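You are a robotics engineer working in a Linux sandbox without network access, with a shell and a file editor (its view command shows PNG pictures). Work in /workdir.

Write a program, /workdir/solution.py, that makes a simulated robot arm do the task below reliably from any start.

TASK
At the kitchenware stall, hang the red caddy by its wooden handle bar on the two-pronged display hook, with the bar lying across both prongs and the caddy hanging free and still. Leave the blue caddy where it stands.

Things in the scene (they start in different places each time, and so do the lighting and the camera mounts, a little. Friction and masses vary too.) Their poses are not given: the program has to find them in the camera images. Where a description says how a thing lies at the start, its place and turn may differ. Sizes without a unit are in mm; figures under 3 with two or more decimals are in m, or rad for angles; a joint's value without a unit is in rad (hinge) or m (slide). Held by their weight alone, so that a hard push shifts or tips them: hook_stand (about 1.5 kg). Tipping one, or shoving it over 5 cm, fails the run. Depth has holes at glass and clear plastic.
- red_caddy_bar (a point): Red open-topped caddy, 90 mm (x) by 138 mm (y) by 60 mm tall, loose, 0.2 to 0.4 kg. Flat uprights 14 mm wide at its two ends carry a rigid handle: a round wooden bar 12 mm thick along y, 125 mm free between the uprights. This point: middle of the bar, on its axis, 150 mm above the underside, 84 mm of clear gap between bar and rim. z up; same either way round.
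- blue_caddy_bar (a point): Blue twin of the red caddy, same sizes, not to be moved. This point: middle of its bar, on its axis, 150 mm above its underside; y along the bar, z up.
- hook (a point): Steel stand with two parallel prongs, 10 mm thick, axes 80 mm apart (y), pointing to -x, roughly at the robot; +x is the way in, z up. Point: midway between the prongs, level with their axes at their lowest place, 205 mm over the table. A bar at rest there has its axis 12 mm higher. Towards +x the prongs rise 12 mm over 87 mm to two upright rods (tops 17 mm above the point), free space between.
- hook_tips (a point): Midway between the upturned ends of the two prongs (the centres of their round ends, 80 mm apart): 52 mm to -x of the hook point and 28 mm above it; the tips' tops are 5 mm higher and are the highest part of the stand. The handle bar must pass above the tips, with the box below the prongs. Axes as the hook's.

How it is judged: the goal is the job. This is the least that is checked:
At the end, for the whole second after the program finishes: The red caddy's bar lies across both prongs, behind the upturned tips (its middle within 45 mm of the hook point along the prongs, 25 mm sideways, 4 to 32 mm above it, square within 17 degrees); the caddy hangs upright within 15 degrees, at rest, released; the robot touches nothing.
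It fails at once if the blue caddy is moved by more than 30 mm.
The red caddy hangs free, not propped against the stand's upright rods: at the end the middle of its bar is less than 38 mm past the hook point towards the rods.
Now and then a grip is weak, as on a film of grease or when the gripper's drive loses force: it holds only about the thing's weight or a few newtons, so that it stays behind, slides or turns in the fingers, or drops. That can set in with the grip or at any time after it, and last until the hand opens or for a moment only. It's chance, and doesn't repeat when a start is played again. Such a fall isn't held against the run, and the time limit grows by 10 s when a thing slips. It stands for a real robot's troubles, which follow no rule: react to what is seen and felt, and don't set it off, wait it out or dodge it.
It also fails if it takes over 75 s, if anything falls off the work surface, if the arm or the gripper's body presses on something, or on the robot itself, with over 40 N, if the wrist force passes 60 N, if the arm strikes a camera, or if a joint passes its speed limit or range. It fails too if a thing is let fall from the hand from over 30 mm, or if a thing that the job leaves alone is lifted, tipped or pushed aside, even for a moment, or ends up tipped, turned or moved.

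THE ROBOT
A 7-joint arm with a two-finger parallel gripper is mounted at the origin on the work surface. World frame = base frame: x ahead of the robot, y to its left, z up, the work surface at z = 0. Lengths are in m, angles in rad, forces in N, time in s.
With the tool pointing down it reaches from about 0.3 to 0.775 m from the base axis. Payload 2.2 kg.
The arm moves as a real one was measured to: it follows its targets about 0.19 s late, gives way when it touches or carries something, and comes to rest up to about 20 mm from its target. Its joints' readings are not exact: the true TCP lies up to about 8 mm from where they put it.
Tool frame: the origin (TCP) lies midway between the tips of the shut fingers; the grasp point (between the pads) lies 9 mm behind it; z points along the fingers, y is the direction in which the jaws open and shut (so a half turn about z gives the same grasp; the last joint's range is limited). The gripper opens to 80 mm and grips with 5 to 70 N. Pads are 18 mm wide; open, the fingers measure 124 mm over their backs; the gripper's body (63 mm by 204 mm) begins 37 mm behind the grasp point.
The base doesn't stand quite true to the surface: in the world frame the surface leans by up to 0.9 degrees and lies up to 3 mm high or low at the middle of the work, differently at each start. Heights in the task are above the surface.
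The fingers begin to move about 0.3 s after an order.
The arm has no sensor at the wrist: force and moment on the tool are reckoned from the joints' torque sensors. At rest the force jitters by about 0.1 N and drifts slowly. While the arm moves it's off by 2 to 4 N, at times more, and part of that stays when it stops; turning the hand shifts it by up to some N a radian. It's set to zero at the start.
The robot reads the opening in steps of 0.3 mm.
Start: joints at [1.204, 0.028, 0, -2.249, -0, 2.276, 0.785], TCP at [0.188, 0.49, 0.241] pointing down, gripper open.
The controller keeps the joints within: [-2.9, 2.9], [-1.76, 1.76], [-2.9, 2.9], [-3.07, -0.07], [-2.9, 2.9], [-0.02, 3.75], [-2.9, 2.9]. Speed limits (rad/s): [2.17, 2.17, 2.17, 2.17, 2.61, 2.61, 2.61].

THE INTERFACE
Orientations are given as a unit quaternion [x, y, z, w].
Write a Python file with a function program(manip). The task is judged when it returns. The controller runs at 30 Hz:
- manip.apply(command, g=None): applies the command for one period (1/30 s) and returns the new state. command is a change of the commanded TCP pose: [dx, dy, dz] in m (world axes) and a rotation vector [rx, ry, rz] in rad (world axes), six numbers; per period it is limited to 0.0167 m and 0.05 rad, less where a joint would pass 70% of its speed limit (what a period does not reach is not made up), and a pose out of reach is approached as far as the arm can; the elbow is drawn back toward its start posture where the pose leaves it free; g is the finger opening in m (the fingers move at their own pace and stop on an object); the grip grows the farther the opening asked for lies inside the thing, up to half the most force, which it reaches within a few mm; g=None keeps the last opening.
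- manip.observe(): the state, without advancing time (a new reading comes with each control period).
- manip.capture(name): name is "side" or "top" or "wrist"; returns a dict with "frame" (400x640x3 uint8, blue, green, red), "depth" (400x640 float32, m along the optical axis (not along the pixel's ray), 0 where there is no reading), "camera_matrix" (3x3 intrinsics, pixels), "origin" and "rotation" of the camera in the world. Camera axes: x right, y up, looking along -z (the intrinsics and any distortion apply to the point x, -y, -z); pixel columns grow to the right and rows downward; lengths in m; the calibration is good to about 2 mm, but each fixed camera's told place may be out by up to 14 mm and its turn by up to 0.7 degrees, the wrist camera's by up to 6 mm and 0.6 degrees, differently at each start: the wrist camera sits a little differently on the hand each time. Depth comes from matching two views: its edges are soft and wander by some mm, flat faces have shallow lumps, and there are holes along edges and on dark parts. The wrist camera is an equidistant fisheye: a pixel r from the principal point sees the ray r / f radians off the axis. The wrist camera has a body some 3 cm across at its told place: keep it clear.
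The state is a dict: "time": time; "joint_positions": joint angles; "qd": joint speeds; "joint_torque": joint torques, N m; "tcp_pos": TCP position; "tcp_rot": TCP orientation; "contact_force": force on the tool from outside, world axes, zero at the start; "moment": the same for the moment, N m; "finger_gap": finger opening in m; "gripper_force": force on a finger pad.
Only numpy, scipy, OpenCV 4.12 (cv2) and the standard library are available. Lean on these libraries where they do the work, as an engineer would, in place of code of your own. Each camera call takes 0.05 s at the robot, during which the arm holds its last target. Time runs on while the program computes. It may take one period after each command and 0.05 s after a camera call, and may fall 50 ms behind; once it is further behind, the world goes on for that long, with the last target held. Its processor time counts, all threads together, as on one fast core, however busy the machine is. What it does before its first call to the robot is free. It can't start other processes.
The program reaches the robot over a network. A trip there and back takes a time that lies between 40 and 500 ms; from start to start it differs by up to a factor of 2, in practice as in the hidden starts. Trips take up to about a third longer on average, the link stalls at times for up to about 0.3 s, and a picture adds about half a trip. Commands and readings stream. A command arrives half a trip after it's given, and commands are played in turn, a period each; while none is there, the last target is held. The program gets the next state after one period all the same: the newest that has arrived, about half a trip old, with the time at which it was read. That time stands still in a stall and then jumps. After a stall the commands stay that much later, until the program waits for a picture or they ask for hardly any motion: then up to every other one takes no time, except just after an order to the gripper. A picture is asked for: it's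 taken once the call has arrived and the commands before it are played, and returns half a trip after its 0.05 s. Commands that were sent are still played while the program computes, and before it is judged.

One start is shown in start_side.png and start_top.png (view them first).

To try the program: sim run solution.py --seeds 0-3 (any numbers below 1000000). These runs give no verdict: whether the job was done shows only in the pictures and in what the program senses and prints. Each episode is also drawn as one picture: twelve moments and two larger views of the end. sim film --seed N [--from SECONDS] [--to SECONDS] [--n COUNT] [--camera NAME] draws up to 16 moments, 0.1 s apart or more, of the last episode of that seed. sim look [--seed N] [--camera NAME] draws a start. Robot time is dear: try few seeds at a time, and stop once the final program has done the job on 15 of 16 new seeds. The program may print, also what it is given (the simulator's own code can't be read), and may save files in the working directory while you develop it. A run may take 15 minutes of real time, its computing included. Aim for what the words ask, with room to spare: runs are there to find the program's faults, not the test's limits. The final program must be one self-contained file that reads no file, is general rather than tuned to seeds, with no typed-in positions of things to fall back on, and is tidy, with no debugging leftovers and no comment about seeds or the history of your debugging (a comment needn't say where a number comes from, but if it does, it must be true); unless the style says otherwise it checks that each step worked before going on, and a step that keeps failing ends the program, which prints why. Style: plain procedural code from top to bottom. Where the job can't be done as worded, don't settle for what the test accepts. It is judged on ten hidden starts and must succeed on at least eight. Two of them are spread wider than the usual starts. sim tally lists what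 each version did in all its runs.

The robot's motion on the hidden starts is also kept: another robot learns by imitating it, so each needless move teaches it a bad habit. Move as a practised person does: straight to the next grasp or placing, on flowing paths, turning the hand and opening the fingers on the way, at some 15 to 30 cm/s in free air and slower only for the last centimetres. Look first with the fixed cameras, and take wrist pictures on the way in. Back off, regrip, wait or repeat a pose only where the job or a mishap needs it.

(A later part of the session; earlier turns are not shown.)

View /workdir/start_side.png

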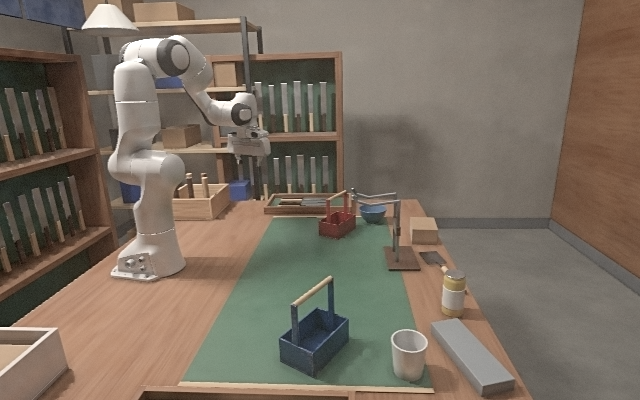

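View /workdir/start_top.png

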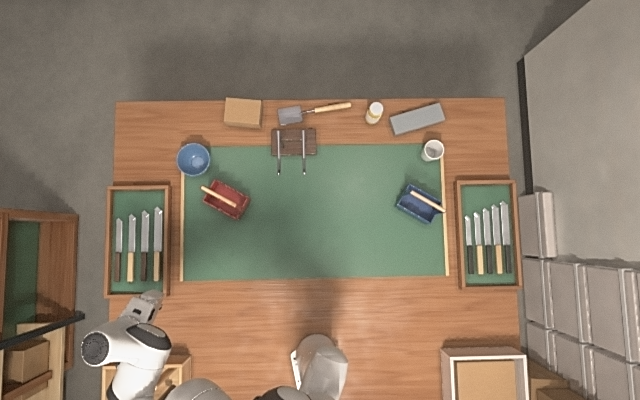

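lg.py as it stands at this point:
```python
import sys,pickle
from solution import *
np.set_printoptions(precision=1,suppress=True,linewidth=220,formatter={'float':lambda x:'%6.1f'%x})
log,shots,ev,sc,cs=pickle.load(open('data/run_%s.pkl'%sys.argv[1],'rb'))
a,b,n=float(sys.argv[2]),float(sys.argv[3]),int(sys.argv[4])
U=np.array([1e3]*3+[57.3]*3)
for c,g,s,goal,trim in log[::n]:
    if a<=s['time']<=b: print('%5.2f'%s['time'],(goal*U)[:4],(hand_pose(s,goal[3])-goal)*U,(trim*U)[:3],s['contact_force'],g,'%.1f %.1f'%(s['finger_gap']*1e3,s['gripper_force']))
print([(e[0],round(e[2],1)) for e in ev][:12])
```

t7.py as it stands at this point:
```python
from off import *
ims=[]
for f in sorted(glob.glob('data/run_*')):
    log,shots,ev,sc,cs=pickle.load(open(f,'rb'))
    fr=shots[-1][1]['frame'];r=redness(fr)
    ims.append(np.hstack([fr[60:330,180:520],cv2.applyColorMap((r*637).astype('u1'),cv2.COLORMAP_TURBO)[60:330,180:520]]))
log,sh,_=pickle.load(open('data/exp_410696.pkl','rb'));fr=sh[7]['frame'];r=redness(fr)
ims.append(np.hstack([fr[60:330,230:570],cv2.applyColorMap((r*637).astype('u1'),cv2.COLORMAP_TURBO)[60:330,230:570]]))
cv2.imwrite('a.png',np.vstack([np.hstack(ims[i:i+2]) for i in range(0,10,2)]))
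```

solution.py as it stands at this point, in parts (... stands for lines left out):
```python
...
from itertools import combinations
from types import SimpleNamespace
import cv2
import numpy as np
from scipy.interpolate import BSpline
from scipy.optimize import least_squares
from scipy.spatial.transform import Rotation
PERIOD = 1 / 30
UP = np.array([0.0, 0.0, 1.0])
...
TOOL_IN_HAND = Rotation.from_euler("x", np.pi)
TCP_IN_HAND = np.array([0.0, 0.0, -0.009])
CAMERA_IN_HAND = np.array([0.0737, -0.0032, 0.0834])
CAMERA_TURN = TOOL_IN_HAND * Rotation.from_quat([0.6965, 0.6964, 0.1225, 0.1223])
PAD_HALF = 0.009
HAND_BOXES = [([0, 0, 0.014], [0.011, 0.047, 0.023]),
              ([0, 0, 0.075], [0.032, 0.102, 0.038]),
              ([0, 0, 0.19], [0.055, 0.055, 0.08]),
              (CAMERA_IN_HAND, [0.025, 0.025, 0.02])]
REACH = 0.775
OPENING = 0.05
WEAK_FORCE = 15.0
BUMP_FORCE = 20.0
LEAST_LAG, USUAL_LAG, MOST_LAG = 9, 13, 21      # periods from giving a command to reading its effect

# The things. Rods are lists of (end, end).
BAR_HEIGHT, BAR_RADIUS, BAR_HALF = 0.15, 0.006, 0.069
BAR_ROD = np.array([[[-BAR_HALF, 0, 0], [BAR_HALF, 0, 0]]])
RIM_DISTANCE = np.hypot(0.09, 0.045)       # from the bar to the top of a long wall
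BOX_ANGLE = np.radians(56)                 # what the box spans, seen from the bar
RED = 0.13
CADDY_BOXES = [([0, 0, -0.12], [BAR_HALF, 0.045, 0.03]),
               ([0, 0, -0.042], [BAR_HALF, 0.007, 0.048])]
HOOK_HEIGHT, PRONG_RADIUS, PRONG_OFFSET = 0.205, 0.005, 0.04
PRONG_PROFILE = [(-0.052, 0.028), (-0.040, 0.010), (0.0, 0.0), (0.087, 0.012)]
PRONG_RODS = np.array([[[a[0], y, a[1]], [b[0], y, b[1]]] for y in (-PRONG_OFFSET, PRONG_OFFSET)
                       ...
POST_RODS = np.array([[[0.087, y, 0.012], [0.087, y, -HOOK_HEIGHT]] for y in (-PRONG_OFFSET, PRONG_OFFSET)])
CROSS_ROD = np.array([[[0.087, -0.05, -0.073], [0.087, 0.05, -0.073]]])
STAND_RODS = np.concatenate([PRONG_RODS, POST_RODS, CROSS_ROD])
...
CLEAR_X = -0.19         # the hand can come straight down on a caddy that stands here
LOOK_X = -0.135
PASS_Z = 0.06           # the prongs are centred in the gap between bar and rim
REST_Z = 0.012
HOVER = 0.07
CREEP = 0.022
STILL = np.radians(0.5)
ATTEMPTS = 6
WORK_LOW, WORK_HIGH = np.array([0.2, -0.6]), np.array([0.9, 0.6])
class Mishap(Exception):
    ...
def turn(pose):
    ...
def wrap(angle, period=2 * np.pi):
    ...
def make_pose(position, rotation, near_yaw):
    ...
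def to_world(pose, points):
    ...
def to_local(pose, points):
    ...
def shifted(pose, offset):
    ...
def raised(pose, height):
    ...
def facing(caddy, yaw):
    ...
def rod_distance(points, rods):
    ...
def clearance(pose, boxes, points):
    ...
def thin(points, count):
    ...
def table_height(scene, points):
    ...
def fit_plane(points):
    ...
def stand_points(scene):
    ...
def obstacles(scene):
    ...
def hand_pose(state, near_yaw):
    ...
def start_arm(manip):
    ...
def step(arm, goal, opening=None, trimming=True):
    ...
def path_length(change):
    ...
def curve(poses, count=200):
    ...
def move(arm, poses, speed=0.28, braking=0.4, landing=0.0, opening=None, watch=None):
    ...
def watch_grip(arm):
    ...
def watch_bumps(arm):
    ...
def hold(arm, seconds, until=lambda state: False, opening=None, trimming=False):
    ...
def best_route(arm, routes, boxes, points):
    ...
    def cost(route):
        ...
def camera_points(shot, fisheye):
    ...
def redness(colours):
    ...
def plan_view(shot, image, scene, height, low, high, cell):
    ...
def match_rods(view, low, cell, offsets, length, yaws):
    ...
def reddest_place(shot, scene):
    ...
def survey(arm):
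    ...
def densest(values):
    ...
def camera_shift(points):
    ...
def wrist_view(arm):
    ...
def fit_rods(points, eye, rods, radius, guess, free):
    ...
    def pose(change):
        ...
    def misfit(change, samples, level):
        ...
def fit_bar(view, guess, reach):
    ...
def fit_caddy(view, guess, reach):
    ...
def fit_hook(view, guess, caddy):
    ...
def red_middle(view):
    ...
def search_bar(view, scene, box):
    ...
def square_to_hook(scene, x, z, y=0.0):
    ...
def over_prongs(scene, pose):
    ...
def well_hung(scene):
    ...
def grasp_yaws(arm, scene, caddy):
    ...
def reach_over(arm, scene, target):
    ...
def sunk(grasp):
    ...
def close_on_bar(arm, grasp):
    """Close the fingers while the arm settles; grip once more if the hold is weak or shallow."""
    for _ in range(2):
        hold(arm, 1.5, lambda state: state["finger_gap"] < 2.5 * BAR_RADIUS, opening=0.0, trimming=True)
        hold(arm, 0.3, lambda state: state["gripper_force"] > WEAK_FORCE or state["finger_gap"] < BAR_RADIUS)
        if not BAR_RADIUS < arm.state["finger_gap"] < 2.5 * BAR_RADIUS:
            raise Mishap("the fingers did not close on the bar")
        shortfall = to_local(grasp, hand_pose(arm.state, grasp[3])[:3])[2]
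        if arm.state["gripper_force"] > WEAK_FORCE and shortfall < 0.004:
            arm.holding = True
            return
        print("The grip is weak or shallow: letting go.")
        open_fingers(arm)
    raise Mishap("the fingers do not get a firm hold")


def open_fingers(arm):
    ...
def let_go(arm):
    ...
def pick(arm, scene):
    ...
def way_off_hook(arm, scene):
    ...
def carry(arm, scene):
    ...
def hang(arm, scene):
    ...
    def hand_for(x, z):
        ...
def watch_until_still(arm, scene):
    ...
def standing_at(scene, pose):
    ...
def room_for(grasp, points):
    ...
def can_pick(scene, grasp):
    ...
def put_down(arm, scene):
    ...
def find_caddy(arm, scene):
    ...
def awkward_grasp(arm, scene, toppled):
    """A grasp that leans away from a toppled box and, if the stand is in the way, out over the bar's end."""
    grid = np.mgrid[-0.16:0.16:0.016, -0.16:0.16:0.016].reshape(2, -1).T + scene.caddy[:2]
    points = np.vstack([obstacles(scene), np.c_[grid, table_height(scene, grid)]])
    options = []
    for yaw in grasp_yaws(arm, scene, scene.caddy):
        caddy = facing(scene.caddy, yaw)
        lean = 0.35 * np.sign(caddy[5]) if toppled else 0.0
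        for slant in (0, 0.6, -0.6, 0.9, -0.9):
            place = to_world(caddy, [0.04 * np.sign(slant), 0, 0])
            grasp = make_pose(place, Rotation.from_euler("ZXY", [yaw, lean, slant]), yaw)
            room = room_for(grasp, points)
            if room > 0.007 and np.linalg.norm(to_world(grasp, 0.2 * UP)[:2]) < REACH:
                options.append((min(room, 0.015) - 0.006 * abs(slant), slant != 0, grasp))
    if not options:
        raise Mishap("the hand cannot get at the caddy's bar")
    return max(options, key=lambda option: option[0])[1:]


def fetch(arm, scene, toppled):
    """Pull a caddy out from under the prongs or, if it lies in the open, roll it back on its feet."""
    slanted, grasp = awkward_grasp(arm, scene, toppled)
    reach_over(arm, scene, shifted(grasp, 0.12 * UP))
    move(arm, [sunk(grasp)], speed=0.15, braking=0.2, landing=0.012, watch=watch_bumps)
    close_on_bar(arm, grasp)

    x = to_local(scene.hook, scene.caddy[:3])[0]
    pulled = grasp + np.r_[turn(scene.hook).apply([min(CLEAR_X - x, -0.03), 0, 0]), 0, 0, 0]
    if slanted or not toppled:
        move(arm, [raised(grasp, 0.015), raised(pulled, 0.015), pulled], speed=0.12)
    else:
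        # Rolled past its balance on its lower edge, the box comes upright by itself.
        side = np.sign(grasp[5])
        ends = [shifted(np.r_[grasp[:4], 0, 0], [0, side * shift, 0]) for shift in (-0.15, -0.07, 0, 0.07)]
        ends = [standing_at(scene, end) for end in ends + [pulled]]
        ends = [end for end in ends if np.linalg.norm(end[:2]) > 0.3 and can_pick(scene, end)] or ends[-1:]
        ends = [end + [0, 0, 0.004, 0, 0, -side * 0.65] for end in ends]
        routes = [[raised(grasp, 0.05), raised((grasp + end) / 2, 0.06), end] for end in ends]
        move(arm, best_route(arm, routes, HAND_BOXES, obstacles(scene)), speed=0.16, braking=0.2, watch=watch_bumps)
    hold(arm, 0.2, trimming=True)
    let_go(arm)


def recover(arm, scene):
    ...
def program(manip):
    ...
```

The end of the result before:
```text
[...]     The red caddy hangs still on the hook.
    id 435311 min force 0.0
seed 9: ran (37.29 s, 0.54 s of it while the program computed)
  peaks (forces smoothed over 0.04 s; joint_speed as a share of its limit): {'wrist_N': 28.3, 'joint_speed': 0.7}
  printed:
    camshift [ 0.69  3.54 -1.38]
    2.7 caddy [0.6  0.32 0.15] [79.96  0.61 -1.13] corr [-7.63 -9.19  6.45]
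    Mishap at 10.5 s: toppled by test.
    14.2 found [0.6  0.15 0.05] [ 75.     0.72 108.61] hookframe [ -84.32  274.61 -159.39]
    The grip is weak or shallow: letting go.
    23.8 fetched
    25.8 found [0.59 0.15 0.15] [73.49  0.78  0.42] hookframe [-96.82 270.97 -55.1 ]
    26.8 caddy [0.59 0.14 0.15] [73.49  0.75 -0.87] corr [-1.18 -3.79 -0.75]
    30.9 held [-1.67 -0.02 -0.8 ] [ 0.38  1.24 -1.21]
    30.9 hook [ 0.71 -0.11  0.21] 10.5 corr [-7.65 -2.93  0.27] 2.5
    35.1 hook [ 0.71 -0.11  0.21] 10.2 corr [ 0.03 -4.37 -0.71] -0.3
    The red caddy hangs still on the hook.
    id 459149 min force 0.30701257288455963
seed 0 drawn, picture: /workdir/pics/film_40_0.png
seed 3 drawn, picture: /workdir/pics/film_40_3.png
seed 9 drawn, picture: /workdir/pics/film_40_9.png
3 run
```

```bash
cd /workdir; python3 lg.py 453288 9 11 5|cut -c1-170; python3 lg.py 435311 9 27 10|cut -c1-170; python3 lg.py 459149 16 24 10|cut -c1-170; sim film --seed 3 --from 22 --to 31 --n 16;  cp $(ls -t pics/part* | head -1) a.png
```

View /workdir/a.png

```text
 9.15 [ 346.7 -109.8  138.0   68.8] [  50.7  -20.3   18.9    0.9    0.1    4.1] [  -5.1    2.0    7.1] [   1.8    0.9    4.0] None 11.3 35.0
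 9.28 [ 331.2 -103.8  130.2   68.8] [  54.1  -20.0   27.4    0.9   -0.0    4.0] [  -5.5    1.8    5.4] [   2.0   -1.2    6.5] None 11.3 35.0
 9.45 [ 316.4  -98.1  120.4   68.8] [  55.1  -19.4   37.7    0.8   -0.1    3.1] [  -6.5    1.7    2.7] [   2.1   -0.9    8.4] None 11.3 35.0
 9.64 [ 302.8  -92.8  108.1   68.8] [  54.7  -18.3   49.0    0.8    0.0    1.3] [  -7.1    1.5    0.6] [   1.3   -1.8   15.6] None 11.3 35.0
 9.82 [ 290.9  -88.2   93.4   68.8] [  55.4  -17.8   61.7    1.1    0.6    0.6] [  -7.9    1.0   -3.1] [  -0.2    1.1   19.3] None 11.3 35.0
 9.98 [ 281.3  -84.4   76.6   68.8] [  57.5  -18.7   76.8    1.1    1.1   -0.2] [  -8.1    0.8   -4.6] [   1.2    1.2   14.7] None 11.3 35.0
10.12 [ 274.9  -81.9   60.3   68.8] [  57.5  -18.7   91.0    0.9    1.3   -1.3] [  -8.1    0.8   -4.6] [  -1.7    7.9   26.5] None 11.3 35.0
10.31 [ 272.9  -81.2   53.7   68.8] [  56.7  -20.3   95.1    0.8    2.0   -2.5] [  -8.1    0.8   -4.6] [  -5.0    4.0   28.0] None 11.3 35.0
[('survey', 0.0), ('camera_shift', 4.5), ('fit_caddy', 4.5), ('pick', 6.5)]
 9.00 [ 445.2 -119.5  148.6  166.2] [  -5.5   16.9   11.2   -0.6   -0.2    2.4] [  -6.1   -0.9   12.0] [  -1.1   -1.2   -6.4] None 11.3 34.9
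 9.35 [ 436.8 -153.6  145.5  166.2] [  -1.3   45.7   10.2   -1.1    0.4    6.0] [  -0.6   -1.7    9.7] [  -2.7    0.4   -6.7] None 11.3 34.9
 9.68 [ 428.4 -187.6  138.3  166.2] [  -1.0   45.6   13.7   -1.3    0.7    5.9] [   3.6   -2.6    7.5] [  -2.2   -0.2   -5.6] None 11.3 34.9
10.01 [ 420.3 -220.6  125.3  166.2] [   6.5   44.2   22.5   -0.9    1.7    5.9] [   6.3   -2.3    6.1] [  -1.9    1.5    2.0] None 11.3 34.9
10.32 [ 412.9 -250.6  104.1  166.2] [  13.8   50.1   44.5   -0.8    1.8    6.2] [   5.5   -0.4    1.2] [  -4.9    3.7    9.8] None 11.3 34.9
10.68 [ 407.1 -273.9   73.5  166.2] [  11.6   37.9   72.1   -0.9    1.3    6.9] [   5.3    2.1   -5.5] [  -8.3   -0.6   25.8] None 11.3 35.0
11.01 [ 404.6 -284.4   47.2  166.2] [   1.8    8.0   68.1   -0.9    0.4    5.5] [   5.6    3.3   -7.2] [  -0.3   -5.5    4.5] None 10.6 34.9
11.35 [ 404.5 -284.5   47.1  166.2] [   0.6   21.9    0.7    0.1   -0.9    0.5] [   5.6    3.3   -7.2] [  -3.5   -0.6   -2.8] None 8.5 31.2
11.68 [ 404.5 -284.5   47.1  166.2] [   2.5   20.2   -4.6   -0.1   -0.9    0.1] [   5.6    3.3   -7.2] [  -3.5    0.2   -3.3] 0.05 8.2 30.7
12.01 [ 404.5 -284.5   47.1  166.2] [   2.5   20.2   -4.6   -0.1   -0.9    0.1] [   5.6    3.3   -7.2] [  -3.5    0.2   -3.5] 0.05 8.9 6.0
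12.35 [ 403.8 -287.7   56.1  166.2] [   4.4   22.1  -12.8   -0.1   -0.7    0.2] [   4.4   -3.3   -5.9] [  -2.1   -0.9   -2.5] None 39.9 0.0
12.67 [ 399.0 -307.1  111.0  166.2] [  12.0   35.3  -63.0   -0.0    0.1    0.5] [   2.6   -9.4   -5.0] [  -2.3   -1.4   -3.6] None 50.1 0.0
12.99 [ 396.4 -317.6  140.6  166.2] [  13.3   16.6  -45.0   -0.6    1.1   -0.3] [  -1.5   -9.6   -6.2] [  -3.9    0.1   -1.8] None 50.1 0.0
13.35 [ 394.4 -325.6  163.3  166.2] [   6.8   10.6  -30.5   -0.4    0.7   -0.4] [  -3.0   -9.0   -5.7] [  -1.9   -0.8   -4.3] 0.05 50.1 0.0
13.68 [ 390.5 -341.3  209.7  166.2] [   8.2   22.2  -58.1    0.0    0.5   -9.6] [  -3.5  -10.1   -6.2] [  -2.7   -0.5   -3.1] 0.05 50.1 0.0
14.00 [ 389.9 -343.7  218.7  166.2] [   6.6    0.8  -19.8    1.0    1.4  -11.9] [  -5.7   -8.7   -4.9] [  -0.9   -1.1   -1.7] 0.05 50.1 0.0
14.35 [ 389.9 -343.7  219.0  166.2] [  -0.1    2.1   -1.7    2.0   -0.6   -3.6] [  -6.3   -8.2   -4.3] [  -0.8   -0.9   -2.8] 0.05 50.1 0.0
14.93 [ 390.8 -334.7  223.5  166.2] [  -4.3   -4.5   -5.6    1.8   -1.0   -2.1] [  -5.2   -9.7   -3.9] [  -4.6   -0.5   -3.1] 0.05 50.1 0.0
15.32 [ 396.5 -273.7  255.6  166.2] [ -10.0  -65.3  -36.9    1.7   -1.0   -1.7] [  -4.3  -10.3   -3.5] [  -2.7   -1.0   -1.8] 0.05 50.1 0.0
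15.63 [ 403.2 -202.1  292.4  166.2] [  -7.1 -114.0  -65.0   -0.1   -0.1   -2.5] [  -4.2  -10.1   -2.0] [  -0.6   -2.7   -1.3] 0.05 50.1 0.0
15.99 [ 406.4 -167.4  306.6  166.2] [   5.3  -65.0  -37.8    0.5   -0.4   -0.6] [  -9.7  -11.1    2.0] [  -1.5   -1.8   -3.4] 0.05 50.1 0.0
16.32 [ 406.6 -165.4  307.1  166.2] [   2.2  -14.2   -3.2    1.6   -0.4    2.5] [ -10.6  -11.5    2.2] [  -0.6   -1.1   -3.4] None 50.1 0.0
17.18 [ 406.0 -171.7  301.1  158.8] [  -6.6    6.3   12.5    8.0    0.3    1.2] [  -6.9  -11.4   -1.3] [  -1.0    0.4   -2.2] 0.05 50.1 0.0
17.52 [ 404.3 -188.4  286.6  139.4] [  -7.8   18.9   19.5   19.9   -0.7   -0.9] [  -3.5  -11.7   -3.3] [  -0.9   -0.2   -3.0] 0.05 50.1 0.0
17.86 [ 402.5 -206.1  272.2  118.8] [  -7.6   22.4   15.7   22.2   -1.0   -1.4] [   0.6  -12.7   -4.0] [  -1.8   -0.2   -3.0] 0.05 50.1 0.0
18.18 [ 400.7 -223.9  258.2   98.2] [  -4.3   24.7   14.2   23.1   -0.5   -1.6] [   3.7  -14.9   -3.1] [  -0.8   -1.7   -2.0] 0.05 50.1 0.0
18.52 [ 399.0 -241.6  244.0   77.6] [   1.6   20.6   14.7   22.6    0.5   -2.8] [   4.4  -16.0   -2.9] [  -0.6   -0.2   -3.2] 0.05 50.1 0.0
18.86 [ 397.2 -259.3  229.2   57.0] [   2.9   16.6   14.9   22.3   -0.0   -3.5] [   3.8  -15.0   -2.4] [  -0.8    0.4   -2.3] 0.05 50.1 0.0
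19.19 [ 395.4 -277.0  213.3   36.4] [   1.8   14.4   16.6   22.6    0.4   -3.0] [   3.7  -13.5   -2.2] [  -1.4   -0.6   -1.3] 0.05 50.1 0.0
19.51 [ 393.6 -294.6  195.2   16.0] [   2.1   16.0   19.5   23.6    0.2   -2.9] [   3.8  -11.5   -1.7] [   0.2   -1.4   -2.8] 0.05 50.1 0.0
19.86 [ 392.0 -310.5  174.4   -2.6] [  -0.3   17.3   23.6   20.4    0.1   -1.3] [   4.2  -11.0   -1.8] [   2.0   -0.1    0.0] 0.05 50.1 0.0
20.18 [ 391.2 -318.6  159.6  -12.0] [   0.2    9.7   20.3   12.2    0.2   -0.2] [   5.0  -11.1   -2.7] [  -0.8   -2.4   -0.1] 0.05 50.1 0.0
20.52 [ 392.2 -315.0  144.7  -13.1] [   2.3   -5.2   18.0    2.8    0.3    0.4] [   3.9   -9.9   -2.9] [  -1.0   -3.3   -1.9] None 50.1 0.0
20.86 [ 396.0 -298.5   98.3  -13.1] [   0.3  -18.3   51.4    0.9    0.2    0.2] [   2.2   -9.4   -2.7] [   0.5   -3.2   -0.5] None 50.1 0.0
21.19 [ 398.8 -286.6   65.0  -13.1] [  -1.3  -12.2   39.3    0.1    0.5   -0.1] [   1.0  -10.0   -3.4] [   0.1   -1.5   -1.1] None 50.1 0.0
21.51 [ 399.9 -282.0   51.9  -13.1] [  -1.8   -6.2   16.9   -0.8    0.9   -0.2] [   1.2   -9.8   -4.1] [   0.9   -2.6   -1.4] None 50.1 0.0
21.84 [ 400.4 -279.5   45.0  -13.1] [  -0.3   -4.0    8.6   -1.1    0.9   -0.2] [   1.2   -9.3   -4.3] [  -0.1   -1.1    0.3] None 50.1 0.0
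22.18 [ 400.6 -278.5   42.2  -13.1] [   0.9   -2.3    5.5   -0.9    0.5   -0.2] [   0.7   -8.9   -4.9] [   0.2   -3.7   -1.7] 0.0 50.1 0.0
22.52 [ 400.6 -278.5   42.2  -13.1] [   1.0   -0.2    0.7   -0.4    0.3   -0.1] [   0.3   -8.9   -5.3] [  -0.6   -2.8   -0.9] 0.0 48.4 0.0
22.85 [ 400.6 -278.5   42.2  -13.1] [   1.3    0.4    0.6   -0.1    0.2   -0.1] [  -0.2   -8.8   -5.5] [   0.0   -1.2   -1.3] 0.0 17.7 0.5
23.19 [ 400.6 -278.8   60.1  -13.1] [   1.8    1.5  -17.3   -0.0    0.1    1.0] [  -0.9   -9.4   -5.7] [   1.2   -2.0   -0.4] None 11.3 35.0
23.52 [ 400.5 -279.2   98.3  -13.1] [   3.2    0.2  -51.0    0.0   -0.3    9.0] [  -1.6   -9.7   -5.7] [  -1.4   -1.5   -6.1] None 11.3 35.0
23.82 [ 400.5 -279.4  123.7  -13.1] [   5.7   -5.5  -45.8    1.1   -1.0   13.4] [  -3.9   -7.2   -3.7] [   0.3   -1.8   -2.8] None 11.3 35.0
24.17 [ 400.4 -279.4  140.8  -13.1] [   3.9   -0.9  -31.7    1.2    0.2   14.2] [  -5.8   -6.7   -0.6] [  -0.7   -3.5   -5.8] None 11.3 35.0
24.52 [ 400.4 -279.5  150.7  -13.1] [  -0.4    1.1  -19.1    0.6    0.9   14.1] [  -5.7   -7.1    2.1] [  -0.1   -2.4   -6.2] None 11.3 35.0
24.86 [ 400.4 -279.5  153.3  -13.1] [   0.0    3.4  -10.1    0.4   -0.4   12.0] [  -5.7   -8.0    4.3] [   0.1   -1.1   -6.4] None 11.3 35.0
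25.16 [ 400.4 -279.5  152.9  -13.1] [  -2.0    6.9   -3.9    0.0   -0.4    8.4] [  -5.1  -10.6    5.9] [  -0.2   -2.5   -3.1] None 11.3 35.0
25.52 [ 400.4 -279.5  152.9  -13.1] [  -4.5    6.3   -0.3   -0.3   -0.2    3.7] [  -3.9  -12.4    5.9] [   0.2   -1.8   -4.8] 0.05 11.3 35.0
25.84 [ 400.4 -279.5  152.9  -13.1] [  -5.3    3.9    0.6   -0.4   -0.2    3.3] [  -3.9  -12.4    5.9] [   1.2   -2.5   -4.9] 0.05 11.3 35.0
26.19 [ 401.7 -273.9  160.4  -13.1] [  -3.8   -2.6   -4.7   -0.3   -0.5    3.2] [  -2.8  -13.4    5.2] [   0.1   -0.6   -2.3] None 37.5 0.3
26.52 [ 408.3 -245.6  198.6  -13.1] [  -9.1  -27.8  -40.9   -0.1    0.0    2.4] [  -2.0  -14.4    4.4] [   0.3   -2.5   -7.9] None 50.1 1.8
26.85 [ 410.2 -237.4  209.7  -13.1] [  -1.1  -15.6  -22.3   -0.4   -0.4   -0.1] [  -2.2  -15.0    5.6] [   0.6   -3.6   -4.7] 0.05 50.1 1.6
[('survey', 0.0), ('camera_shift', 4.8), ('fit_caddy', 4.8), ('pick', 6.8), ('search_bar', 16.8), ('let_go', 26.7), ('fetch', 26.7), ('search_bar', 28.7), ('fit_caddy', 2
16.08 [ 623.7  146.8  120.7   75.0] [   9.6   -2.0   40.0   -0.3    0.9   -1.6] [   0.5    3.1    9.4] [  -1.2   -1.1   -1.6] None 50.1 0.0
16.41 [ 609.4  150.6   80.2   75.0] [  15.0   -1.0   50.0    0.1    0.9    0.0] [   2.2    1.6    8.7] [  -1.8   -0.0   -1.5] None 50.1 0.0
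16.74 [ 602.4  152.5   60.1   75.0] [   9.6   -0.7   25.2    0.3    0.7    0.5] [   1.7    0.7    8.4] [  -0.1   -1.6   -1.3] None 50.1 0.0
17.07 [ 599.9  153.2   53.0   75.0] [   5.2   -0.7   14.4    0.2    0.4    0.3] [   1.6    0.5    8.6] [  -1.2    0.3   -2.2] None 50.1 0.0
17.42 [ 598.0  153.7   47.7   75.0] [   4.3   -0.8   14.3    0.1    0.2    0.1] [   1.9    0.4    8.2] [   0.8   -0.9   -0.7] 0.0 50.1 0.0
17.73 [ 598.0  153.7   47.7   75.0] [   2.3   -0.2    9.3    0.0    0.1    0.2] [   1.5    0.4    6.2] [   0.0    0.8    0.2] 0.0 50.1 0.0
18.07 [ 598.0  153.7   47.7   75.0] [   2.0   -0.1    7.3   -0.0   -0.0    0.2] [   0.7    0.4    3.2] [   0.0   -0.2   -0.3] 0.0 28.6 0.0
18.41 [ 598.0  153.7   47.7   75.0] [   1.4    0.2    6.0   -0.1   -0.1    0.1] [   0.3    0.4    1.7] [  -0.4   -0.8   -0.2] 0.05 8.2 30.9
18.73 [ 598.0  153.7   47.7   75.0] [   1.6    0.1    5.5   -0.1   -0.2    0.0] [   0.3    0.4    1.7] [   0.4    0.3   -0.8] 0.05 8.2 31.1
19.07 [ 598.0  153.7   47.7   75.0] [   0.5    0.5    2.9   -0.1   -0.3    0.1] [   0.1    0.3    0.9] [   0.0   -2.1   -2.3] 0.0 33.1 0.0
19.38 [ 598.0  153.7   47.7   75.0] [   0.4    0.6    2.0   -0.2   -0.3    0.2] [  -0.0    0.1    0.0] [   1.2   -1.0   -2.7] 0.0 49.8 0.0
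19.74 [ 598.0  153.7   47.7   75.0] [   0.3    0.6    1.0   -0.2   -0.3    0.1] [  -0.2   -0.2   -0.5] [   0.4   -0.9   -1.2] 0.0 21.8 0.0
20.08 [ 598.0  153.7   57.5   75.0] [   0.0    0.8   -9.1   -0.2   -0.3    0.5] [  -0.2   -0.5   -0.7] [  -0.3   -1.0   -1.1] None 11.3 35.0
20.42 [ 598.2  153.6   96.8   75.0] [   1.7    1.4  -45.6   -0.2   -0.5    7.3] [  -0.3   -0.8   -0.9] [  -3.7    0.6   -3.9] None 11.3 35.0
20.75 [ 598.3  153.6  123.8   75.0] [  12.8    0.3  -41.3    0.8   -1.9   10.6] [  -5.0   -1.2    1.7] [   0.1   -2.0   -4.5] None 11.3 35.0
21.08 [ 598.3  153.6  142.1   75.0] [   8.4    2.7  -29.1    1.5   -1.2   12.5] [  -8.5   -1.7    4.5] [   0.5    0.4   -6.6] None 11.3 35.0
21.41 [ 598.3  153.6  153.2   75.0] [   3.1    1.0  -24.4    1.3   -0.2   16.3] [  -9.1   -2.9    6.4] [  -0.3    0.1   -5.6] None 11.3 35.0
21.75 [ 598.3  153.6  156.8   75.0] [   1.0   -1.8  -12.4    0.7    1.0   14.3] [  -9.9   -1.9    9.1] [  -1.4   -0.6   -4.1] None 11.3 35.0
22.07 [ 598.3  153.6  156.6   75.0] [  -3.4   -2.5   -1.9    0.2    1.2    9.0] [  -9.0   -1.0    9.6] [  -0.1    0.3   -2.2] None 11.3 35.0
22.41 [ 598.3  153.6  156.5   75.0] [ -11.4   -3.0    5.0   -0.4    0.5    3.3] [  -5.9   -0.2    8.4] [  -0.7    1.4   -4.4] 0.05 11.3 35.0
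22.75 [ 598.3  153.6  156.5   75.0] [ -12.0   -1.7    2.3   -0.5    0.2    2.3] [  -5.9   -0.2    8.4] [  -1.2   -0.9   -3.0] 0.05 11.3 35.0
23.07 [ 598.0  153.7  157.0   75.0] [ -10.3   -2.3    3.6   -0.3   -0.1    2.1] [  -5.0   -0.1    8.1] [  -3.0    0.4   -0.5] None 27.6 0.3
23.40 [ 574.8  159.9  188.5   75.0] [  12.9   -7.8  -27.3   -0.2   -0.0    1.9] [   0.4    0.9    5.9] [  -2.3    2.0   -3.0] None 49.8 0.7
23.75 [ 557.4  164.5  212.2   75.0] [  30.6   -4.6  -34.3    0.5   -0.2    0.2] [   0.0    1.8    6.5] [  -1.2    0.7   -2.6] None 50.1 0.0
[('survey', 0.0), ('camera_shift', 2.7), ('fit_caddy', 2.7), ('pick', 4.7), ('search_bar', 14.2), ('let_go', 23.8), ('fetch', 23.8), ('search_bar', 25.8), ('fit_caddy', 2
picture: /workdir/pics/part_4_3.png
```

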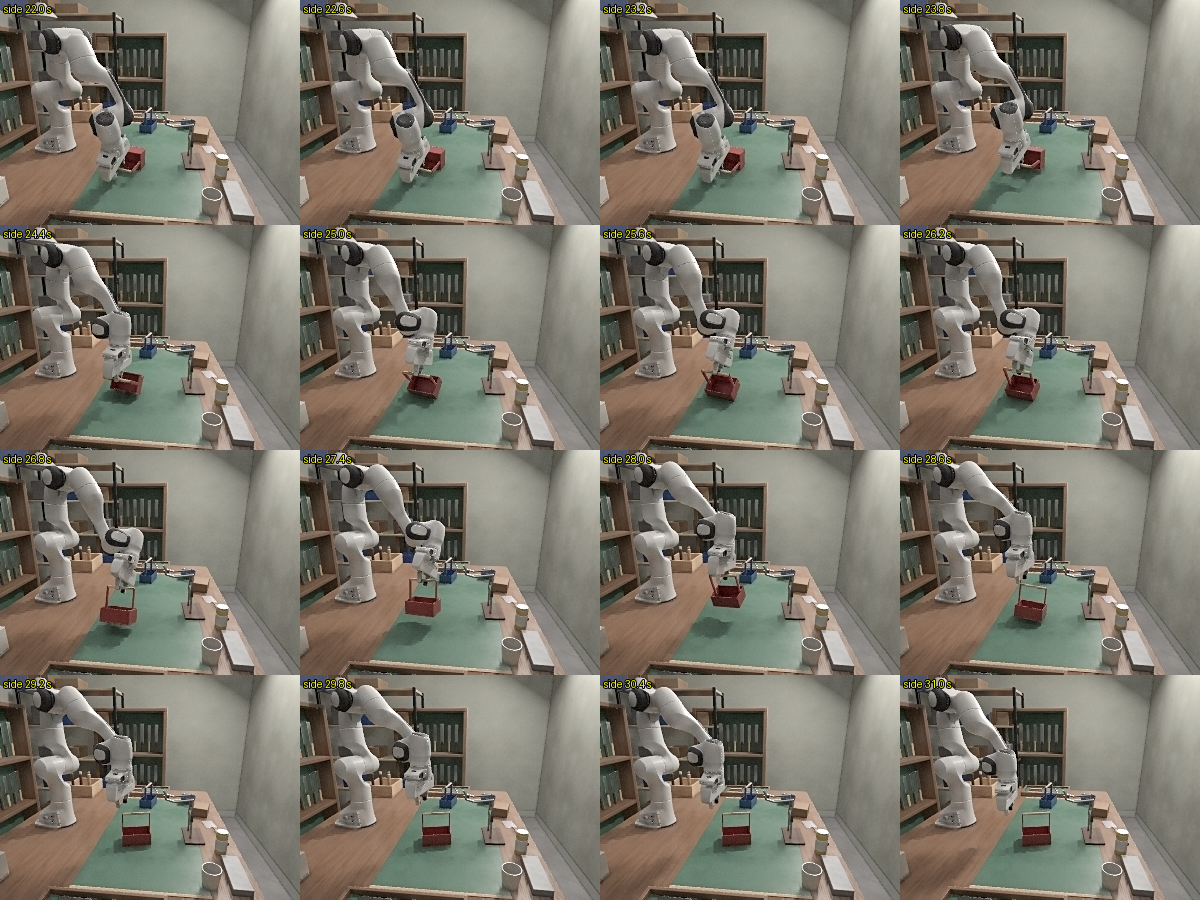

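```bash
cd /workdir; cat > ed.py <<'E'
s=open('solution.py').read()
def rep(a,b):
    global s
    assert s.count(a)==1,a
    s=s.replace(a,b)
rep("lean = 0.35 *","lean = 0.52 *")
rep("- 0.006 * abs(slant), slant","- 0.006 * abs(slant) - 0.001 * abs(yaw - arm.goal[3]), slant")
rep('''                options.append((min(room, 0.015) - 0.006 * abs(slant) - 0.001 * abs(yaw - arm.goal[3]), slant != 0, grasp))''','''                merit = min(room, 0.015) - 0.006 * abs(slant) - 0.001 * abs(yaw - arm.goal[3])
                options.append((merit, slant != 0, grasp))''')
rep("        # Rolled past its balance on its lower edge, the box comes upright by itself.\n","        # The hand rolls over with the caddy, which rights itself over the last few degrees.\n")
rep("-side * 0.65","-side * 0.95")
rep('''    hold(arm, 0.2, trimming=True)
    let_go(arm)
''','''    hold(arm, 0.3, trimming=True)
    open_fingers(arm)
    hold(arm, 0.6, opening=0.07)
    move(arm, [shifted(arm.goal, HOVER * UP)], speed=0.15)
''')
open('solution.py','w').write(s)
E
python3 ed.py
(cat solution.py wrap.py inj2.py; echo "MODES={435311:(.45,-.1,2.9,1),459149:(.42,.2,1.3,-1)}") > dev.py; sim run dev.py --seeds 3,9 | grep -v ' rest '
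```

```text
seed 3: ran (43.52 s, 0.69 s of it while the program computed)
  peaks (forces smoothed over 0.04 s; joint_speed as a share of its limit): {'wrist_N': 29.05, 'joint_speed': 0.67}
  printed:
    camshift [ 0.04  1.52 -2.04]
    4.8 caddy [ 0.6  -0.39  0.15] [143.84   1.36   1.24] corr [-1.31 -1.37 -1.32]
    Mishap at 13.1 s: toppled by test.
    16.9 found [ 0.4  -0.28  0.04] [ 166.64    1.05 -108.44] hookframe [-254.44 -171.15 -162.33]
    28.4 fetched
    30.7 found [ 0.39 -0.27  0.15] [-13.16  -0.97  -1.35] hookframe [-261.04 -158.8   -58.5 ]
    31.8 caddy [ 0.39 -0.27  0.15] [-13.37  -1.06  -0.61] corr [-4.32  1.21 -1.  ]
    36.7 held [-0.84  0.12  0.99] [-0.06 -1.02 -0.31]
    36.7 hook [ 0.64 -0.09  0.21] 3.8 corr [0.93 3.41 0.48] -0.2
    41.3 hook [ 0.64 -0.09  0.21] 3.6 corr [-0.13 -3.3   0.48] -0.2
    The red caddy hangs still on the hook.
    id 435311 min force 0.27742048070649616
seed 9: ran (54.43 s, 0.92 s of it while the program computed)
  peaks (forces smoothed over 0.04 s; joint_speed as a share of its limit): {'wrist_N': 27.0, 'joint_speed': 0.68}
  printed:
    camshift [ 0.52  3.38 -1.41]
    2.7 caddy [0.6  0.32 0.15] [80.    0.52 -1.19] corr [-7.48 -9.44  6.48]
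    Mishap at 10.5 s: toppled by test.
    14.2 found [0.6  0.15 0.05] [ 75.42   0.85 108.91] hookframe [ -85.71  275.18 -159.43]
    Mishap at 20.3 s: the bar slipped out of the fingers.
    22.3 found [0.67 0.13 0.05] [ 75.82   0.53 107.76] hookframe [ -21.52  240.06 -159.54]
    Mishap at 26.3 s: the fingers did not close on the bar.
    30.6 found [0.66 0.12 0.05] [ 73.61   0.71 108.29] hookframe [ -27.15  231.24 -163.  ]
    40.1 fetched
    42.6 found [0.61 0.14 0.15] [71.92  0.9  -6.17] hookframe [-77.81 257.24 -54.57]
    43.8 caddy [0.61 0.13 0.15] [71.61  1.14 -0.86] corr [-1.69 -5.91 -1.46]
    48.0 held [0.31 0.17 3.71] [-0.31  1.33 -1.35]
    48.0 hook [ 0.71 -0.11  0.21] 10.5 corr [-7.52 -2.55  0.12] 2.5
    52.1 hook [ 0.71 -0.11  0.21] 10.4 corr [-0.16 -4.66 -0.76] -0.1
    The red caddy hangs still on the hook.
    id 459149 min force 0.0
seed 3 drawn, picture: /workdir/pics/film_42_3.png
seed 9 drawn, picture: /workdir/pics/film_42_9.png
2 run
```

```bash
cd /workdir; python3 lg.py 459149 17 26.4 8|cut -c1-170; sim film --seed 9 --from 35 --to 41 --n 12;  cp $(ls -t pics/part* | head -1) a.png
```

View /workdir/a.png

```text
17.21 [ 599.6  153.0   53.3   75.4] [   7.9   -0.7   11.8    0.3    0.4    0.2] [   0.6    0.1    9.7] [  -0.9    0.5   -3.5] None 50.1 0.0
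17.48 [ 596.8  153.8   48.2   75.4] [   7.8   -1.1   10.9    0.1    0.2    0.2] [   0.2   -0.0   10.0] [   0.6    0.9    0.3] None 50.1 0.0
17.73 [ 596.5  153.8   47.7   75.4] [   5.5   -0.5    6.6    0.0    0.1    0.1] [  -0.3   -0.1   10.0] [   0.0    1.0   -0.3] 0.0 50.1 0.0
18.01 [ 596.5  153.8   47.7   75.4] [   3.5    0.2    3.5    0.0   -0.0    0.2] [  -0.7   -0.3    9.9] [  -0.9    0.4   -1.1] 0.0 49.4 0.0
18.28 [ 596.5  153.8   47.7   75.4] [   3.4    0.3    3.3   -0.1   -0.2    0.2] [  -2.0   -0.4    8.5] [  -0.6    0.1   -1.0] 0.0 24.2 0.0
18.53 [ 596.6  153.8   49.8   75.4] [   2.9    0.7    1.1   -0.1   -0.2    0.2] [  -2.8   -0.5    7.7] [  -0.1   -0.2   -1.2] None 9.5 33.2
18.82 [ 596.8  153.8   76.4   75.4] [   2.5    0.8  -25.1   -0.1   -0.3    4.0] [  -3.8   -0.8    6.7] [   0.2    0.9   -1.6] None 9.5 33.2
19.07 [ 596.9  153.7   99.3   75.4] [   4.2    1.5  -39.5   -0.3   -0.9   10.6] [  -4.7   -1.2    7.5] [  -0.8   -1.4   -6.9] None 9.5 33.4
19.34 [ 596.9  153.7  115.9   75.4] [   9.8    1.1  -29.3   -0.1   -2.2   12.7] [  -7.9   -1.6    8.8] [   1.0    0.6   -3.5] None 9.2 32.9
19.62 [ 597.0  153.7  128.9   75.4] [   6.9    3.2  -18.8    1.0   -2.2   13.5] [ -10.8   -2.4    8.7] [  -1.1    0.7   -1.3] None 8.9 32.4
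19.88 [ 597.0  153.7  139.1   75.4] [   2.0    3.3  -14.4    1.2   -0.9   13.9] [ -11.4   -3.6    8.0] [  -1.7   -1.1   -3.8] None 8.9 32.1
20.15 [ 597.0  153.7  146.9   75.4] [  -0.8    0.9  -11.1    0.8    0.3   13.7] [ -11.2   -4.1    8.0] [  -1.5    0.7   -3.4] None 8.2 30.0
20.42 [ 596.7  153.8  152.5   75.4] [  -0.5   -2.8   -7.8    0.5    1.1   12.0] [ -10.7   -3.5    8.1] [  -3.1    1.1   -0.2] 0.05 0.7 0.0
20.68 [ 584.0  157.1  177.3   75.4] [  10.4   -8.3  -25.3    0.2    1.4    0.6] [ -10.5   -1.7    7.5] [   0.2    0.6   -0.2] 0.05 0.3 0.0
20.86 [ 569.5  160.8  207.8   75.4] [  19.7   -7.6  -52.3   -0.1    0.9   -9.8] [  -8.7   -1.2    8.0] [   0.1   -0.0    0.1] 0.05 0.7 0.0
21.19 [ 565.1  162.0  219.6   75.4] [  11.8    1.2  -26.3   -1.6   -0.9  -17.0] [  -9.5   -2.3    9.0] [   0.3   -0.0   -2.0] 0.05 30.3 0.0
21.48 [ 564.6  162.1  222.4   75.4] [  -6.5   -1.6   -6.5   -1.8   -0.7  -12.4] [  -7.5   -2.7    8.6] [  -0.7   -0.9   -2.5] 0.05 49.8 0.0
21.75 [ 564.6  162.1  222.6   75.4] [ -13.0   -4.9    6.4   -1.0   -0.1   -4.3] [  -6.3   -2.3    8.3] [  -1.0   -1.0   -2.0] 0.05 50.1 0.0
22.46 [ 566.1  161.7  221.9   75.4] [ -10.6   -2.1    6.1   -0.3    0.2   -1.5] [  -4.9   -1.9    7.5] [  -0.5    0.2   -1.8] 0.05 50.1 0.0
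22.73 [ 591.1  154.0  211.5   75.5] [ -35.2    5.3   16.5   -0.3    0.3   -5.9] [  -1.2   -0.8    5.2] [  -1.8   -0.8   -1.6] 0.05 50.1 0.0
22.98 [ 642.1  138.3  191.3   75.6] [ -73.2   16.2   32.4   -0.4    0.3  -11.9] [  -0.7    0.4    4.4] [  -3.9    1.2   -2.3] 0.05 50.1 0.0
23.26 [ 689.6  123.6  171.3   75.7] [ -77.0   15.2   37.2   -0.5    0.8  -12.4] [   1.1    2.8    1.7] [  -1.0   -0.2   -0.2] 0.05 50.1 0.0
23.52 [ 716.7  115.3  157.3   75.8] [ -66.0   10.1   19.3   -0.4    1.7   -8.5] [   3.0    5.2    2.1] [   0.6   -1.3   -1.3] 0.05 50.1 0.0
23.79 [ 722.3  113.5  151.0   75.8] [ -58.4    6.2  -15.1    0.1    2.9   -1.5] [   6.3    5.8    5.9] [  -2.1   -1.1   -2.2] None 50.1 0.0
24.05 [ 707.2  117.3  123.7   75.8] [ -25.8    4.9   -5.0    0.7    1.7    0.0] [   6.3    5.8    5.9] [   0.4    0.1   -6.1] None 50.1 0.0
24.33 [ 688.8  122.0   90.5   75.8] [  14.5    4.6   60.5    0.0   -0.7   -4.8] [  13.0    2.3    4.0] [   1.2   -1.0   -0.3] None 50.1 0.0
24.58 [ 676.2  125.1   67.9   75.8] [  15.8    9.5   47.2    0.3   -0.2   -4.0] [  13.8   -1.7    1.9] [   0.8   -0.9   -3.1] None 50.1 0.0
24.86 [ 670.5  126.6   57.6   75.8] [   8.1    6.1   23.1    0.0    0.2   -2.3] [  14.9   -5.0    0.9] [  -1.1   -1.3   -1.7] None 50.1 0.0
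25.12 [ 667.7  127.3   52.5   75.8] [   2.9    4.1   14.6    0.1    0.3   -1.2] [  15.7   -6.5   -0.2] [  -1.1    1.6   -2.8] None 50.1 0.0
25.40 [ 665.0  128.0   47.6   75.8] [   3.2    1.7   15.3    0.1    0.0   -0.7] [  16.6   -7.1   -1.2] [  -0.3    0.4   -1.8] 0.0 50.1 0.0
25.65 [ 665.0  128.0   47.6   75.8] [   1.2    1.3    9.9    0.2   -0.1   -0.5] [  17.1   -7.4   -2.0] [  -0.2    0.6   -2.1] 0.0 50.1 0.0
25.93 [ 665.0  128.0   47.6   75.8] [   0.1    1.2    8.0    0.5   -0.3   -0.4] [  17.4   -7.8   -3.1] [  -1.2   -1.2   -3.1] 0.0 44.7 0.0
26.07 [ 665.0  128.0   47.6   75.8] [   0.0    1.0    8.0    0.6   -0.3   -0.3] [  17.2   -8.1   -5.8] [  -1.1   -0.5   -2.4] 0.0 31.7 0.0
[('survey', 0.0), ('camera_shift', 2.7), ('fit_caddy', 2.7), ('pick', 4.7), ('search_bar', 14.2), ('search_bar', 22.3), ('search_bar', 30.6), ('fetch', 40.1), ('search_ba
picture: /workdir/pics/part_5_9.png
```

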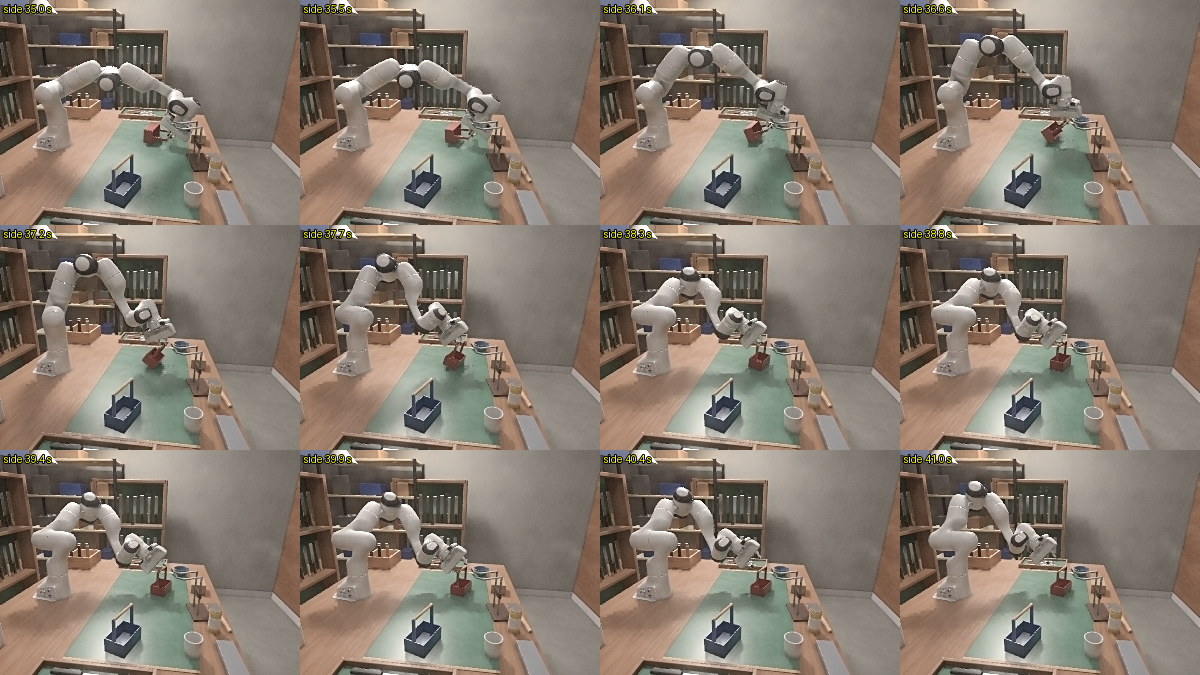

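```bash
cd /workdir; cat > ed.py <<'E'
s=open('solution.py').read()
def rep(a,b):
    global s
    assert s.count(a)==1,a
    s=s.replace(a,b)
rep('''        shortfall = to_local(grasp, hand_pose(arm.state, grasp[3])[:3])[2]
        if arm.state["gripper_force"] > WEAK_FORCE and shortfall < 0.004:
''','''        shortfall = to_local(grasp, hand_pose(arm.state, grasp[3])[:3])[2]
        shallow = shortfall > 0.004 or arm.state["finger_gap"] < EDGE_GAP
        if arm.state["gripper_force"] > WEAK_FORCE and not shallow:
''')
rep('''        print("The grip is weak or shallow: letting go.")
        open_fingers(arm)
''','''        print("The grip is shallow." if shallow else "The grip is weak.")
        open_fingers(arm)
        if shallow:
            move(arm, [shifted(arm.goal, -0.003 * UP)])
''')
rep("WEAK_FORCE = 15.0\n","EDGE_GAP = 0.0107       # a smaller gap means that only the pads' ends are on the bar\nWEAK_FORCE = 15.0\n")
rep('''    reach_over(arm, scene, shifted(grasp, 0.12 * UP))
    move(arm, [sunk(grasp)], speed=0.15, braking=0.2, landing=0.012, watch=watch_bumps)
''','''    reach_over(arm, scene, shifted(grasp, 0.12 * UP))
    if not slanted:
        bar = fit_bar(wrist_view(arm), scene.caddy, 0.025)
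        grasp[:3] = to_world(bar, to_local(bar, grasp[:3]) * [1, 0, 0])
    move(arm, [sunk(grasp)], speed=0.15, braking=0.2, landing=0.012, watch=watch_bumps)
    hold(arm, 0.4, trimming=True)
''')
open('solution.py','w').write(s)
E
python3 ed.py
python3 - <<'E'
import pickle,glob,collections
for f in glob.glob('data/run_*'):
    log=pickle.load(open(f,'rb'))[0]
    print(collections.Counter(round(l[2]['finger_gap']*1e3,1) for l in log if l[2]['gripper_force']>30).most_common(3))
E
cat solution.py wrap.py > dev.py; sim run dev.py --seeds 7,100-106
```

```text
[(11.3, 93)]
[(11.3, 404), (9.5, 22), (8.9, 19)]
[(11.3, 166)]
[(11.3, 215), (10.9, 62)]
[(11.3, 272)]
[(11.3, 295), (10.9, 119), (8.5, 20)]
[(11.3, 117)]
[(11.3, 171)]
[(11.3, 505)]
seed 7: ran (17.74 s, 0.36 s of it while the program computed)
  peaks (forces smoothed over 0.04 s; joint_speed as a share of its limit): {'wrist_N': 3.78, 'joint_speed': 0.32}
  printed:
    camshift [ 0.33 -0.83 -1.19]
    4.9 caddy [ 0.53 -0.31  0.15] [-13.19  -0.27  -0.89] corr [-3.4  -5.79  1.82]
    10.2 held [-3.04 -0.17  5.09] [ 0.38 -0.27 -1.44]
    10.2 hook [0.68 0.   0.21] -8.4 corr [2.44 7.42 1.41] -0.4
    15.2 rest [ 0.04 -3.3   8.77] [0.1  0.1  0.21]
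    15.2 hook [ 0.68 -0.    0.21] -8.1 corr [-0.03 -5.4  -2.01] 0.2
    15.9 rest [-0.21  1.48 11.03] [ 0.1  -0.04  0.17]
    16.3 rest [-0.22  1.15 11.02] [-0.08  0.05  0.22]
    The red caddy hangs still on the hook.
    id 410696 min force 34.99850811436772
seed 100: ran (15.45 s, 0.36 s of it while the program computed)
  peaks (forces smoothed over 0.04 s; joint_speed as a share of its limit): {'wrist_N': 5.33, 'joint_speed': 0.43}
  printed:
    camshift [ 4.38  0.53 -0.53]
    3.3 caddy [0.57 0.41 0.15] [-11.52  -1.32  -0.91] corr [ 9.13 19.02  3.14]
    8.5 held [-1.49  0.21  0.5 ] [ 0.14 -1.47 -1.26]
    8.5 hook [0.67 0.06 0.21] -14.9 corr [ 3.88 -3.58  1.84] 1.1
    13.0 rest [-1.14 -2.38  7.27] [-0.24  0.05  0.21]
    13.0 hook [0.66 0.05 0.21] -15.1 corr [-1.77 -3.97 -3.6 ] -0.2
    13.6 rest [-0.02  1.2  10.91] [-0.   -0.13  0.21]
    14.0 rest [ 0.03  1.1  10.95] [ 0.16 -0.11  0.24]
    The red caddy hangs still on the hook.
    id 468383 min force 34.985573356971145
seed 101: ran (17.34 s, 0.3 s of it while the program computed)
  peaks (forces smoothed over 0.04 s; joint_speed as a share of its limit): {'wrist_N': 4.93, 'joint_speed': 0.35}
  printed:
    camshift [ 3.06  1.38 -1.42]
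    4.9 caddy [ 0.45 -0.42  0.15] [-19.53  -0.89  -1.53] corr [-9.23 -3.13  2.62]
    10.2 held [-3.97 -0.01  4.92] [ 0.37 -0.66 -2.29]
    10.2 hook [ 0.55 -0.14  0.21] 4.2 corr [14.11  1.2   0.55] 0.2
    14.5 rest [ 0.48 -2.93 10.88] [-0.02  0.27 -0.53]
    14.5 hook [ 0.55 -0.14  0.21] 4.6 corr [ 1.19 -4.02 -0.22] 0.5
    15.0 rest [ 0.06  0.36 11.22] [-0.21 -0.15  0.42]
    15.2 rest [ 0.03  0.65 11.19] [-0.39 -0.06  0.05]
    15.7 rest [ 0.09  0.73 11.2 ] [-0.53 -0.02  0.34]
    16.0 rest [-0.11  0.48 11.19] [-0.07 -0.05  0.27]
    The red caddy hangs still on the hook.
    id 420833 min force 34.994790544733405
seed 102: ran (16.79 s, 0.41 s of it while the program computed)
  peaks (forces smoothed over 0.04 s; joint_speed as a share of its limit): {'wrist_N': 4.03, 'joint_speed': 0.37}
  printed:
    camshift [-1.03 -0.09  6.05]
    4.5 caddy [ 0.57 -0.32  0.15] [48.74  0.93 -0.89] corr [-14.23 -20.11  -3.18]
    9.7 held [-1.01  0.07  4.64] [ 0.13  1.45 -1.19]
    9.7 hook [0.61 0.07 0.21] -6.1 corr [ 7.79 13.65  0.12] 1.9
    14.5 rest [-0.17 -2.68  7.83] [-0.11  0.2  -0.39]
    14.5 hook [0.61 0.06 0.21] -5.6 corr [-0.63 -5.45 -3.23] 0.4
    15.0 rest [ 0.46  2.25 11.14] [-0.46 -0.09 -0.09]
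    15.3 rest [ 0.4   2.21 11.28] [-0.9   0.05 -0.16]
    The red caddy hangs still on the hook.
    id 441483 min force 34.99783982522786
seed 103: ran (17.36 s, 0.31 s of it while the program computed)
  peaks (forces smoothed over 0.04 s; joint_speed as a share of its limit): {'wrist_N': 3.54, 'joint_speed': 0.52}
  printed:
    camshift [2.88 3.98 0.45]
    4.9 caddy [ 0.41 -0.42  0.15] [65.29  1.31 -0.77] corr [ -5.15 -31.08  15.6 ]
    10.4 held [2.63 0.43 6.07] [-0.33  2.07 -0.46]
    10.4 hook [0.49 0.06 0.21] 12.9 corr [ 5.72  3.5  -5.41] 0.9
    15.0 rest [ 0.39 -2.67  9.48] [-0.04 -0.18  0.24]
    15.0 hook [0.49 0.06 0.21] 13.1 corr [ 1.26 -2.04 -1.55] 0.2
    15.5 rest [-0.38 -1.   11.34] [-0.4   0.1   0.42]
    15.9 rest [-0.33 -0.91 11.17] [-0.21 -0.12  0.37]
    The red caddy hangs still on the hook.
    id 438389 min force 34.995351545512676
seed 104: ran (13.49 s, 0.3 s of it while the program computed)
  peaks (forces smoothed over 0.04 s; joint_speed as a share of its limit): {'wrist_N': 4.32, 'joint_speed': 0.36}
  printed:
    camshift [ 3.47 -0.57 -1.11]
    2.4 caddy [0.47 0.35 0.16] [45.81 -0.81 -0.96] corr [20.32 -4.8   9.12]
    6.8 held [-1.67  0.29 -1.05] [ 0.06 -1.55  0.98]
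    6.8 hook [0.64 0.02 0.21] -11.6 corr [ 1.83 -5.39  4.15] 0.4
    11.1 rest [-0.83 -2.29  7.4 ] [-0.12  0.26 -0.52]
    11.1 hook [0.64 0.02 0.21] -12.0 corr [-2.23 -4.53 -3.47] -0.4
    11.7 rest [ 0.76  1.94 10.98] [ 0.29 -0.33 -0.3 ]
    12.1 rest [ 0.79  1.93 11.09] [ 0.08 -0.13 -0.37]
    The red caddy hangs still on the hook.
    id 470478 min force 32.04477577004582
seed 105: ran (16.13 s, 0.26 s of it while the program computed)
  peaks (forces smoothed over 0.04 s; joint_speed as a share of its limit): {'wrist_N': 4.62, 'joint_speed': 0.36}
  printed:
    camshift [-0.62  6.35 -0.56]
    4.4 caddy [ 0.6  -0.33  0.16] [39.17  1.25 -1.12] corr [-10.42 -28.16   8.02]
    9.3 held [-1.64  0.3   0.08] [-0.17  1.44 -1.53]
    9.3 hook [0.64 0.13 0.21] 1.6 corr [-0.41 11.1  -3.41] 1.6
    14.0 rest [ 0.74 -3.12  9.01] [-0.08  0.06 -0.16]
    14.0 hook [0.64 0.12 0.21] 1.5 corr [ 0.88 -5.93 -1.74] -0.1
    14.5 rest [ 0.47  2.04 10.99] [ 0.15 -0.06  0.08]
    14.7 rest [ 0.2   2.45 11.01] [-0.33 -0.14 -0.08]
    The red caddy hangs still on the hook.
    id 448514 min force 34.94107447564602
seed 106: ran (16.17 s, 0.44 s of it while the program computed)
  peaks (forces smoothed over 0.04 s; joint_speed as a share of its limit): {'wrist_N': 4.31, 'joint_speed': 0.45}
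  printed:
    camshift [-0.12  2.02 -1.55]
    3.4 caddy [0.56 0.38 0.16] [169.93   1.89   0.22] corr [2.3  7.77 1.92]
    8.8 held [5.46 0.17 0.28] [-0.04  2.23  0.48]
    8.8 hook [ 0.58 -0.03  0.21] -0.3 corr [ 5.29 -3.33  0.82] -0.3
    13.1 rest [-0.06 -3.22  9.64] [-0.4   0.24 -0.55]
    13.1 hook [ 0.57 -0.03  0.21] -0.4 corr [-1.47 -3.76 -1.46] -0.1
    13.6 rest [ 1.92  0.3  11.1 ] [ 0.04 -0.06  0.05]
    13.9 rest [ 1.7   0.28 11.16] [-0.49  0.02 -0.11]
    14.4 rest [ 1.74  0.33 11.2 ] [-0.05 -0.01 -0.14]
    14.7 rest [ 1.79  0.35 11.04] [ 0.09 -0.11 -0.16]
    The red caddy hangs still on the hook.
    id 422280 min force 34.99471885152161
seed 7 drawn, picture: /workdir/pics/film_50_7.png
seed 100 drawn, picture: /workdir/pics/film_50_100.png
seed 101 drawn, picture: /workdir/pics/film_50_101.png
seed 102 drawn, picture: /workdir/pics/film_50_102.png
seed 103 drawn, picture: /workdir/pics/film_50_103.png
seed 104 drawn, picture: /workdir/pics/film_50_104.png
seed 105 drawn, picture: /workdir/pics/film_50_105.png
seed 106 drawn, picture: /workdir/pics/film_50_106.png
8 run
```

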